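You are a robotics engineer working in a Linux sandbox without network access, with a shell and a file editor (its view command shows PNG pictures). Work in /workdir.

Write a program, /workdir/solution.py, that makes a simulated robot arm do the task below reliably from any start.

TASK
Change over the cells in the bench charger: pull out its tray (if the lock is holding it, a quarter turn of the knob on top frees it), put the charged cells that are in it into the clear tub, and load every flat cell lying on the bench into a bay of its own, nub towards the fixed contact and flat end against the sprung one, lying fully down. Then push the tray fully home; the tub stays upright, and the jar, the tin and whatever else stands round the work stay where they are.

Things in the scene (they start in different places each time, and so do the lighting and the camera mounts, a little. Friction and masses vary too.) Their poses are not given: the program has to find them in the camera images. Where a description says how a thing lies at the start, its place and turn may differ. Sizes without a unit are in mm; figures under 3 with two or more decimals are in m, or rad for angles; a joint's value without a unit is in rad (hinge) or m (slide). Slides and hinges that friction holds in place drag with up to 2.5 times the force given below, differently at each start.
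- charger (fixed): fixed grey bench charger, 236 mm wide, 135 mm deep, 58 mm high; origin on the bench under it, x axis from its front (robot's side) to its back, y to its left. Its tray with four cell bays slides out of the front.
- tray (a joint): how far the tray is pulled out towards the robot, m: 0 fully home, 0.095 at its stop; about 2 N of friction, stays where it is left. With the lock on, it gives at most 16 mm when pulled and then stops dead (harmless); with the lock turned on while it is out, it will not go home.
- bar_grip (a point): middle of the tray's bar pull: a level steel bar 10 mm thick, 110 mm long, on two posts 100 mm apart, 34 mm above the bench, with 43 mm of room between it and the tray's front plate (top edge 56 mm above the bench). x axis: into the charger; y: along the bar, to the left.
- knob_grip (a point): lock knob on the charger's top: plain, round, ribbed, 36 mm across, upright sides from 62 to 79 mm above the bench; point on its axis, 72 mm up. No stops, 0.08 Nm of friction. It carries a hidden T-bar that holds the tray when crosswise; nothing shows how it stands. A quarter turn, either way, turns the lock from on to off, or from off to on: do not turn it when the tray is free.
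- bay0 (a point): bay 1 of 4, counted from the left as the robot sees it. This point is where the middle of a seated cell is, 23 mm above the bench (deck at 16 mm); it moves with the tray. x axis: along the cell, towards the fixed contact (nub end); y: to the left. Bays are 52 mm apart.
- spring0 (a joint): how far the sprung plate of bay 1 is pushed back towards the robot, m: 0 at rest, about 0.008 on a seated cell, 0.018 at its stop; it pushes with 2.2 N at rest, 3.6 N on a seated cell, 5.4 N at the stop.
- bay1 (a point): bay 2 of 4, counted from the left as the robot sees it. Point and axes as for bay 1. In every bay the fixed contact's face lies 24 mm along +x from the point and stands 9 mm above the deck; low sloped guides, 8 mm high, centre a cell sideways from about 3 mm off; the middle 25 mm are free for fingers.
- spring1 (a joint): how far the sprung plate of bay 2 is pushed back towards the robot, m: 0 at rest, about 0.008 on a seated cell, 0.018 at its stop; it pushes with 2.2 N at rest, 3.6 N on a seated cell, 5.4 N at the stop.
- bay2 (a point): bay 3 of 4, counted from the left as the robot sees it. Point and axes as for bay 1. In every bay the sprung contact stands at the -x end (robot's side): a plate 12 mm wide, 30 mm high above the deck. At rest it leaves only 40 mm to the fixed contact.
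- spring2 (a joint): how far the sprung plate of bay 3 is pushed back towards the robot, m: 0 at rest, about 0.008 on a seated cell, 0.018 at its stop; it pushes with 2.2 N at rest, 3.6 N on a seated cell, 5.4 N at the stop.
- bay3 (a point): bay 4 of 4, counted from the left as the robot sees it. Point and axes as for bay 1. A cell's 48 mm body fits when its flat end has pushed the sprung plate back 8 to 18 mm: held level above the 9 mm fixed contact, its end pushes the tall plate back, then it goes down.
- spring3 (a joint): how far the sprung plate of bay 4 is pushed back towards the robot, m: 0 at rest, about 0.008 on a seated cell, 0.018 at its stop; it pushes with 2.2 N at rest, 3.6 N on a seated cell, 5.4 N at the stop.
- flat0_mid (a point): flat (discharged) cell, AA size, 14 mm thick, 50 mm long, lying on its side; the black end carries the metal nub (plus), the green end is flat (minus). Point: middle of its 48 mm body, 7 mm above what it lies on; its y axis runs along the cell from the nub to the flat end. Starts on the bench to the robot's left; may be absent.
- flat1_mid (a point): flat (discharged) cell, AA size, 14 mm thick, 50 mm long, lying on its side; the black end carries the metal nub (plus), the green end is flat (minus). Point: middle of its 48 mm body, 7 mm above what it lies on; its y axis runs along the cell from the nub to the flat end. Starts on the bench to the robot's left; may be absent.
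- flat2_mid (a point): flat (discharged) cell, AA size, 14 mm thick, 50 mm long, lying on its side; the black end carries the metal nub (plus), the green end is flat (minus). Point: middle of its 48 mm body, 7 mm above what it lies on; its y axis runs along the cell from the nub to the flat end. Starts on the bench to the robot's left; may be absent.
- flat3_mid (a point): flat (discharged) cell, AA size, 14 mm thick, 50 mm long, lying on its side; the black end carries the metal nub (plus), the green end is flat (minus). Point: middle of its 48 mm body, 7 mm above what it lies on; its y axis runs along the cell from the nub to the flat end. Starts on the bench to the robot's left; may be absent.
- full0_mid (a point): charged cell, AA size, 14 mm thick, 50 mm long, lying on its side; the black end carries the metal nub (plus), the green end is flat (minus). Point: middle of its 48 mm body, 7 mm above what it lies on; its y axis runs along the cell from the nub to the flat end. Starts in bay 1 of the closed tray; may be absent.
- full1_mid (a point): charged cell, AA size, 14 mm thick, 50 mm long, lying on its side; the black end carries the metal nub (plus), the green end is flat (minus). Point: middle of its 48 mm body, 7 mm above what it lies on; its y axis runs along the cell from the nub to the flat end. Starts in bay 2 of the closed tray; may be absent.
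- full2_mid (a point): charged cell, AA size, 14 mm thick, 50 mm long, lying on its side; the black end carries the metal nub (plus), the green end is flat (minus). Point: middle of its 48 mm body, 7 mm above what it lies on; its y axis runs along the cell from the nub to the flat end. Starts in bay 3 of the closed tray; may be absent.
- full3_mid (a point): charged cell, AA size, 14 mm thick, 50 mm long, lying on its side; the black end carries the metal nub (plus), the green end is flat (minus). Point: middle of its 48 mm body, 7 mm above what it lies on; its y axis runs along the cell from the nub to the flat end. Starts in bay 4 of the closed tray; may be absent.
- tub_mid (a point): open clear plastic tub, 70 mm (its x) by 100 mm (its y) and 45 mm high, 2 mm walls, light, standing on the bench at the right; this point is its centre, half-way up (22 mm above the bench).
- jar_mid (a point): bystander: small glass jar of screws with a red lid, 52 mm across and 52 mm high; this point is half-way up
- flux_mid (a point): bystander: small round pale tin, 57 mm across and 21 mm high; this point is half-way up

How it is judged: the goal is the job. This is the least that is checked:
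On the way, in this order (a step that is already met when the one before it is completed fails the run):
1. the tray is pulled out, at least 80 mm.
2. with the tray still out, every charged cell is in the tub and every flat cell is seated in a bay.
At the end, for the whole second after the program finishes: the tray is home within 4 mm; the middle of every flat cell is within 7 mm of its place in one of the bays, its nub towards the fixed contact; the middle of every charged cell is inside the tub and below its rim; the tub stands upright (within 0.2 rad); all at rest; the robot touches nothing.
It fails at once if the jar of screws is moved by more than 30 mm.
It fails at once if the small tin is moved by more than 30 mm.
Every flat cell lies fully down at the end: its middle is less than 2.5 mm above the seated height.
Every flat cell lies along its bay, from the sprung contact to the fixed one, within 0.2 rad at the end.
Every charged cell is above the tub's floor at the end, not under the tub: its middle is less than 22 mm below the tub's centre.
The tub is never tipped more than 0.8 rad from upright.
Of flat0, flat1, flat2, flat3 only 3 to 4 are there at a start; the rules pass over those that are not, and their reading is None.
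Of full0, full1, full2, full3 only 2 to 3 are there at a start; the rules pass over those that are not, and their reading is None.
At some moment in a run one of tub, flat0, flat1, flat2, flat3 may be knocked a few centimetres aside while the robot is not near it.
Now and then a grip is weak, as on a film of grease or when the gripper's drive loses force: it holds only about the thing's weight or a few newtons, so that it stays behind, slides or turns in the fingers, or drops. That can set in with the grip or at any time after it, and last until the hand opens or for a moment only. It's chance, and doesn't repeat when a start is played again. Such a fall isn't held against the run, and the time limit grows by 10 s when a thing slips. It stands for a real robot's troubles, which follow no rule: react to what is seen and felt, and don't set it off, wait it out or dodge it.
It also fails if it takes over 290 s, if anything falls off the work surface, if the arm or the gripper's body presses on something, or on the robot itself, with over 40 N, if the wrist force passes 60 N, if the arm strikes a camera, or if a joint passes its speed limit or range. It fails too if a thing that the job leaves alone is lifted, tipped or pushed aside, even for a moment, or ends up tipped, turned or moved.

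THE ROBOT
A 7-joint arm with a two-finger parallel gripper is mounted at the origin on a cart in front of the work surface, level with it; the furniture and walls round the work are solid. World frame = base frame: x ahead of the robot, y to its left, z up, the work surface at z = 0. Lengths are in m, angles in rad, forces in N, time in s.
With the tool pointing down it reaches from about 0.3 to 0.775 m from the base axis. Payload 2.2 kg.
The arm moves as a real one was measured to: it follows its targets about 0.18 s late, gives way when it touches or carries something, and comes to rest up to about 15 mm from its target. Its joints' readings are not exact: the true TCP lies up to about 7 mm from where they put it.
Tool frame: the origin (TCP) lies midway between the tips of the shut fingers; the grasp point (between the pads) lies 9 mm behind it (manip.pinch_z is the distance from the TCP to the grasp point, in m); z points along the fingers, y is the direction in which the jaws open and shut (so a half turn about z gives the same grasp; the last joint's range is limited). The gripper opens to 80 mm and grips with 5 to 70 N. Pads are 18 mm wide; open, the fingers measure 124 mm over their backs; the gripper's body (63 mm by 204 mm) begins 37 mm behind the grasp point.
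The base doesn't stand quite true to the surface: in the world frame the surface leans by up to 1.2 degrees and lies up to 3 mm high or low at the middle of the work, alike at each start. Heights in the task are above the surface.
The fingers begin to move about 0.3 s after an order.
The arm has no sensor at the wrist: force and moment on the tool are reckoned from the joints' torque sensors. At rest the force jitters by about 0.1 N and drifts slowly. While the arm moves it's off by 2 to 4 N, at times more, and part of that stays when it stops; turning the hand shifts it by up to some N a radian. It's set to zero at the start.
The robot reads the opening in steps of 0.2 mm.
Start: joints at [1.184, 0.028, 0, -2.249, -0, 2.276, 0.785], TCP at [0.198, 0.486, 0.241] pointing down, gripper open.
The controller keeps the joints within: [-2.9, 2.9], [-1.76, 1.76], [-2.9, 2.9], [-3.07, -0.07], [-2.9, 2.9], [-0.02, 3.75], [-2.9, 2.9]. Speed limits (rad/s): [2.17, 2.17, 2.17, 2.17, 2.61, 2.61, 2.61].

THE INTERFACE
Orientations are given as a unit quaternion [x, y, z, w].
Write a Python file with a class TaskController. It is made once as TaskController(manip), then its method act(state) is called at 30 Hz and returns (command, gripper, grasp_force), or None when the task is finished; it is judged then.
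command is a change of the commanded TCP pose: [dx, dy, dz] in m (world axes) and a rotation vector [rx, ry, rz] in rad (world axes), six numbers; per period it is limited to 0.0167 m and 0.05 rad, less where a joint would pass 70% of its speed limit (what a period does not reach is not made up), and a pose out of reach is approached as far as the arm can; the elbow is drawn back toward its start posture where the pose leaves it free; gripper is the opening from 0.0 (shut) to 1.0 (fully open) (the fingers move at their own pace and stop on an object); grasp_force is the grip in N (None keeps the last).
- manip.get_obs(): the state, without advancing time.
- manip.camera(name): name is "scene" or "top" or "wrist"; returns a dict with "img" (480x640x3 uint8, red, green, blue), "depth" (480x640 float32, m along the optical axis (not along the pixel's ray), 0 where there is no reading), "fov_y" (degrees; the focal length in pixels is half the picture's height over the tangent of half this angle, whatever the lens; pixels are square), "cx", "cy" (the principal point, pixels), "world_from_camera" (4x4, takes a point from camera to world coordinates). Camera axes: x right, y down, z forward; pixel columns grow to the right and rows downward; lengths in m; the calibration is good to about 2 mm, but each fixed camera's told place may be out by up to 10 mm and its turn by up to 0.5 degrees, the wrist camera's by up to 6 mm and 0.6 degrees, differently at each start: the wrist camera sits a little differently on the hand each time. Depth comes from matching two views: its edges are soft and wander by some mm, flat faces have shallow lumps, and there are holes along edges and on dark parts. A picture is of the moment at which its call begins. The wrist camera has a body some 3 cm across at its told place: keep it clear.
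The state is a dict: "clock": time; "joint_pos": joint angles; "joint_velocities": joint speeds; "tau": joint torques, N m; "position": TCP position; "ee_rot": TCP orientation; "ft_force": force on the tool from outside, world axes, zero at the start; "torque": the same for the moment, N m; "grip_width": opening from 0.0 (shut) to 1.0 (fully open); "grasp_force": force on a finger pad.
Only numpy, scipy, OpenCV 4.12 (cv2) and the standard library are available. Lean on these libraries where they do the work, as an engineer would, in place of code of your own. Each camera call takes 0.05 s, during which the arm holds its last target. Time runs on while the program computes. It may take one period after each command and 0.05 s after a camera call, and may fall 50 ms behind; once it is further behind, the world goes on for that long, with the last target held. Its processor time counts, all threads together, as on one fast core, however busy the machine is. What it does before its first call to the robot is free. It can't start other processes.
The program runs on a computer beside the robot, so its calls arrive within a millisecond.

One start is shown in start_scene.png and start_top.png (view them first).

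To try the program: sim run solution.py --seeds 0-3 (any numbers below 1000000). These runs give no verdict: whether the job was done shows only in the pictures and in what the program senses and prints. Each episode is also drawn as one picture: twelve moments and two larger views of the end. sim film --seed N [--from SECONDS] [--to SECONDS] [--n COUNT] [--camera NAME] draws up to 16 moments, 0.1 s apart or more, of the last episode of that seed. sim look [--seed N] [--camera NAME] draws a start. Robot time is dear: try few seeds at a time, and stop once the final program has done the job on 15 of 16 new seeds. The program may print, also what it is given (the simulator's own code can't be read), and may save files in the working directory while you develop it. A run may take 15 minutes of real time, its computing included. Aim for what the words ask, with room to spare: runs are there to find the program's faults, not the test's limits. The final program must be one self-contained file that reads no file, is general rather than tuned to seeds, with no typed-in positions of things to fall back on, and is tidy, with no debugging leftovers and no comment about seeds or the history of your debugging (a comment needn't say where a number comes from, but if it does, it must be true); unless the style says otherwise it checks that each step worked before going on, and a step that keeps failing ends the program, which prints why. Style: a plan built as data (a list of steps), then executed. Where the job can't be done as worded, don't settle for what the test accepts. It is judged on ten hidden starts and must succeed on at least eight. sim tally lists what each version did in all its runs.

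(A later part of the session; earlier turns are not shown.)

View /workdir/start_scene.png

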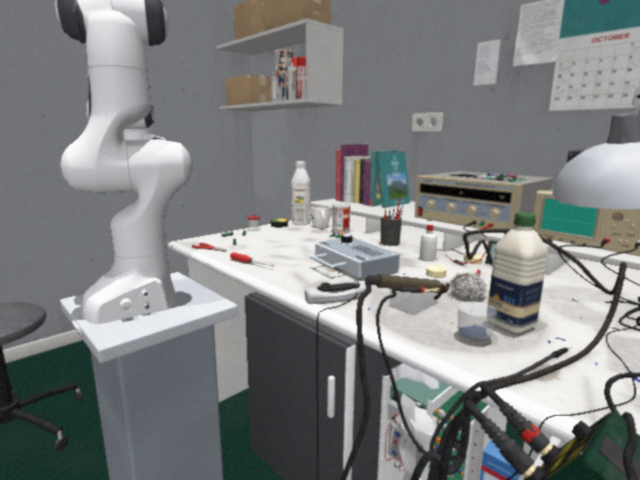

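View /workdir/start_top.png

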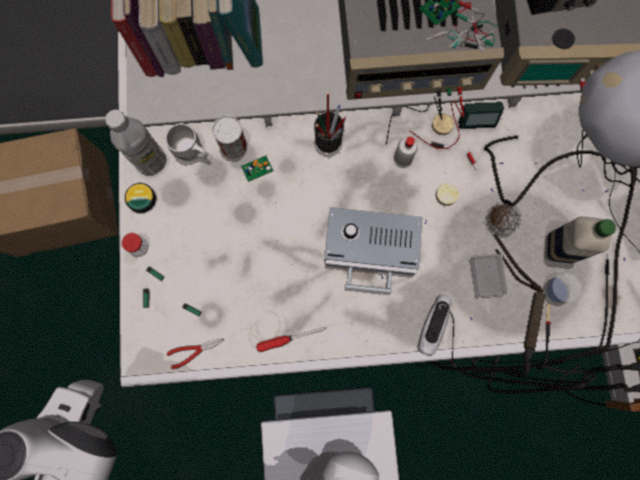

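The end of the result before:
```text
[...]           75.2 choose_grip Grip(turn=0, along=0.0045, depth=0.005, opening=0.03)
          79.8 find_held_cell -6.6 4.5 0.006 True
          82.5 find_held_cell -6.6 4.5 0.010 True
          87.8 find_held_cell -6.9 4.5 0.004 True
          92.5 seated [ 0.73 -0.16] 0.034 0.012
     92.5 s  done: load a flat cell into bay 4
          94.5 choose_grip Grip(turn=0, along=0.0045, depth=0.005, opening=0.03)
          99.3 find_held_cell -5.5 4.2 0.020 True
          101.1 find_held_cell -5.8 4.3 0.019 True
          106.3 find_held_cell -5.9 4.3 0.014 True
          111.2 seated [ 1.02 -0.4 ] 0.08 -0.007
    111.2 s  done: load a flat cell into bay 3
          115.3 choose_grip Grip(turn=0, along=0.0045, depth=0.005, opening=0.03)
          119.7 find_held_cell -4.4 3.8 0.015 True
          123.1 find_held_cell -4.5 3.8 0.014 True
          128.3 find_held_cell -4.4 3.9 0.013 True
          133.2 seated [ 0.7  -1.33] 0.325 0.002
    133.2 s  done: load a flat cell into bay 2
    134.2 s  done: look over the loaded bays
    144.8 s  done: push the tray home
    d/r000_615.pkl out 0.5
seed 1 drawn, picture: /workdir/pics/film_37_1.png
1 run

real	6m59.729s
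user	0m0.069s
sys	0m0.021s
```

View /workdir/pics/film_37_1.png

```bash
cd /workdir; wc -l p?_*.py; ls -la d/r*; rm d/r0*; cat > tm.py <<'E'
import time,numpy as np
class TaskController:
    def __init__(s,m): s.m=m;s.n=0
    def act(s,st):
        s.n+=1
        if s.n==1:
            for c in ('wrist','wrist','wrist','top'):
                t=time.time();s.m.camera(c);print(c,time.time()-t)
            s.t=time.time()
        if s.n==31: print(time.time()-s.t);return None
        return np.zeros(6),1,None
E
time sim run tm.py --seeds 1
```

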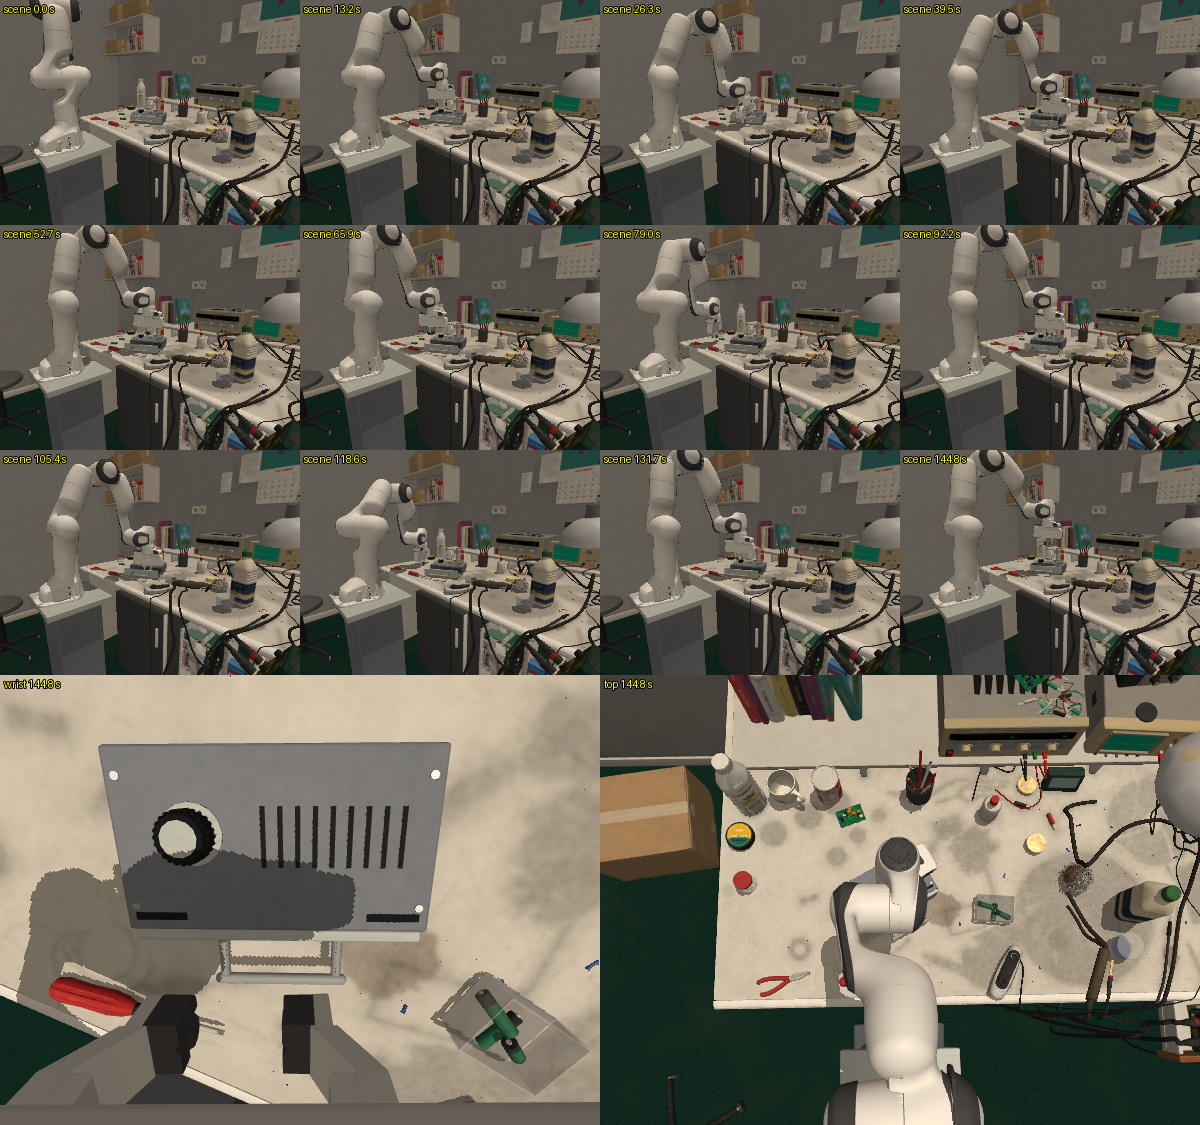

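```text
  308 p1_base.py
  258 p2_see.py
  707 p3_job.py
 1273 total
-rw-r--r-- 1 agent agent 67108864 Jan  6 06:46 d/r000_615.pkl
seed 1: ran (2.5 s)
  peaks (forces smoothed over 0.04 s; joint_speed as a share of its limit): {'wrist_N': 0.04, 'joint_speed': 0.0}
  printed:
    wrist 0.7918341159820557
    wrist 2.058107376098633
    wrist 1.0004000663757324
    top 1.3901772499084473
    1.6246421337127686
seed 1 drawn, picture: /workdir/pics/film_38_1.png
1 run

real	0m21.659s
user	0m0.055s
sys	0m0.016s
```

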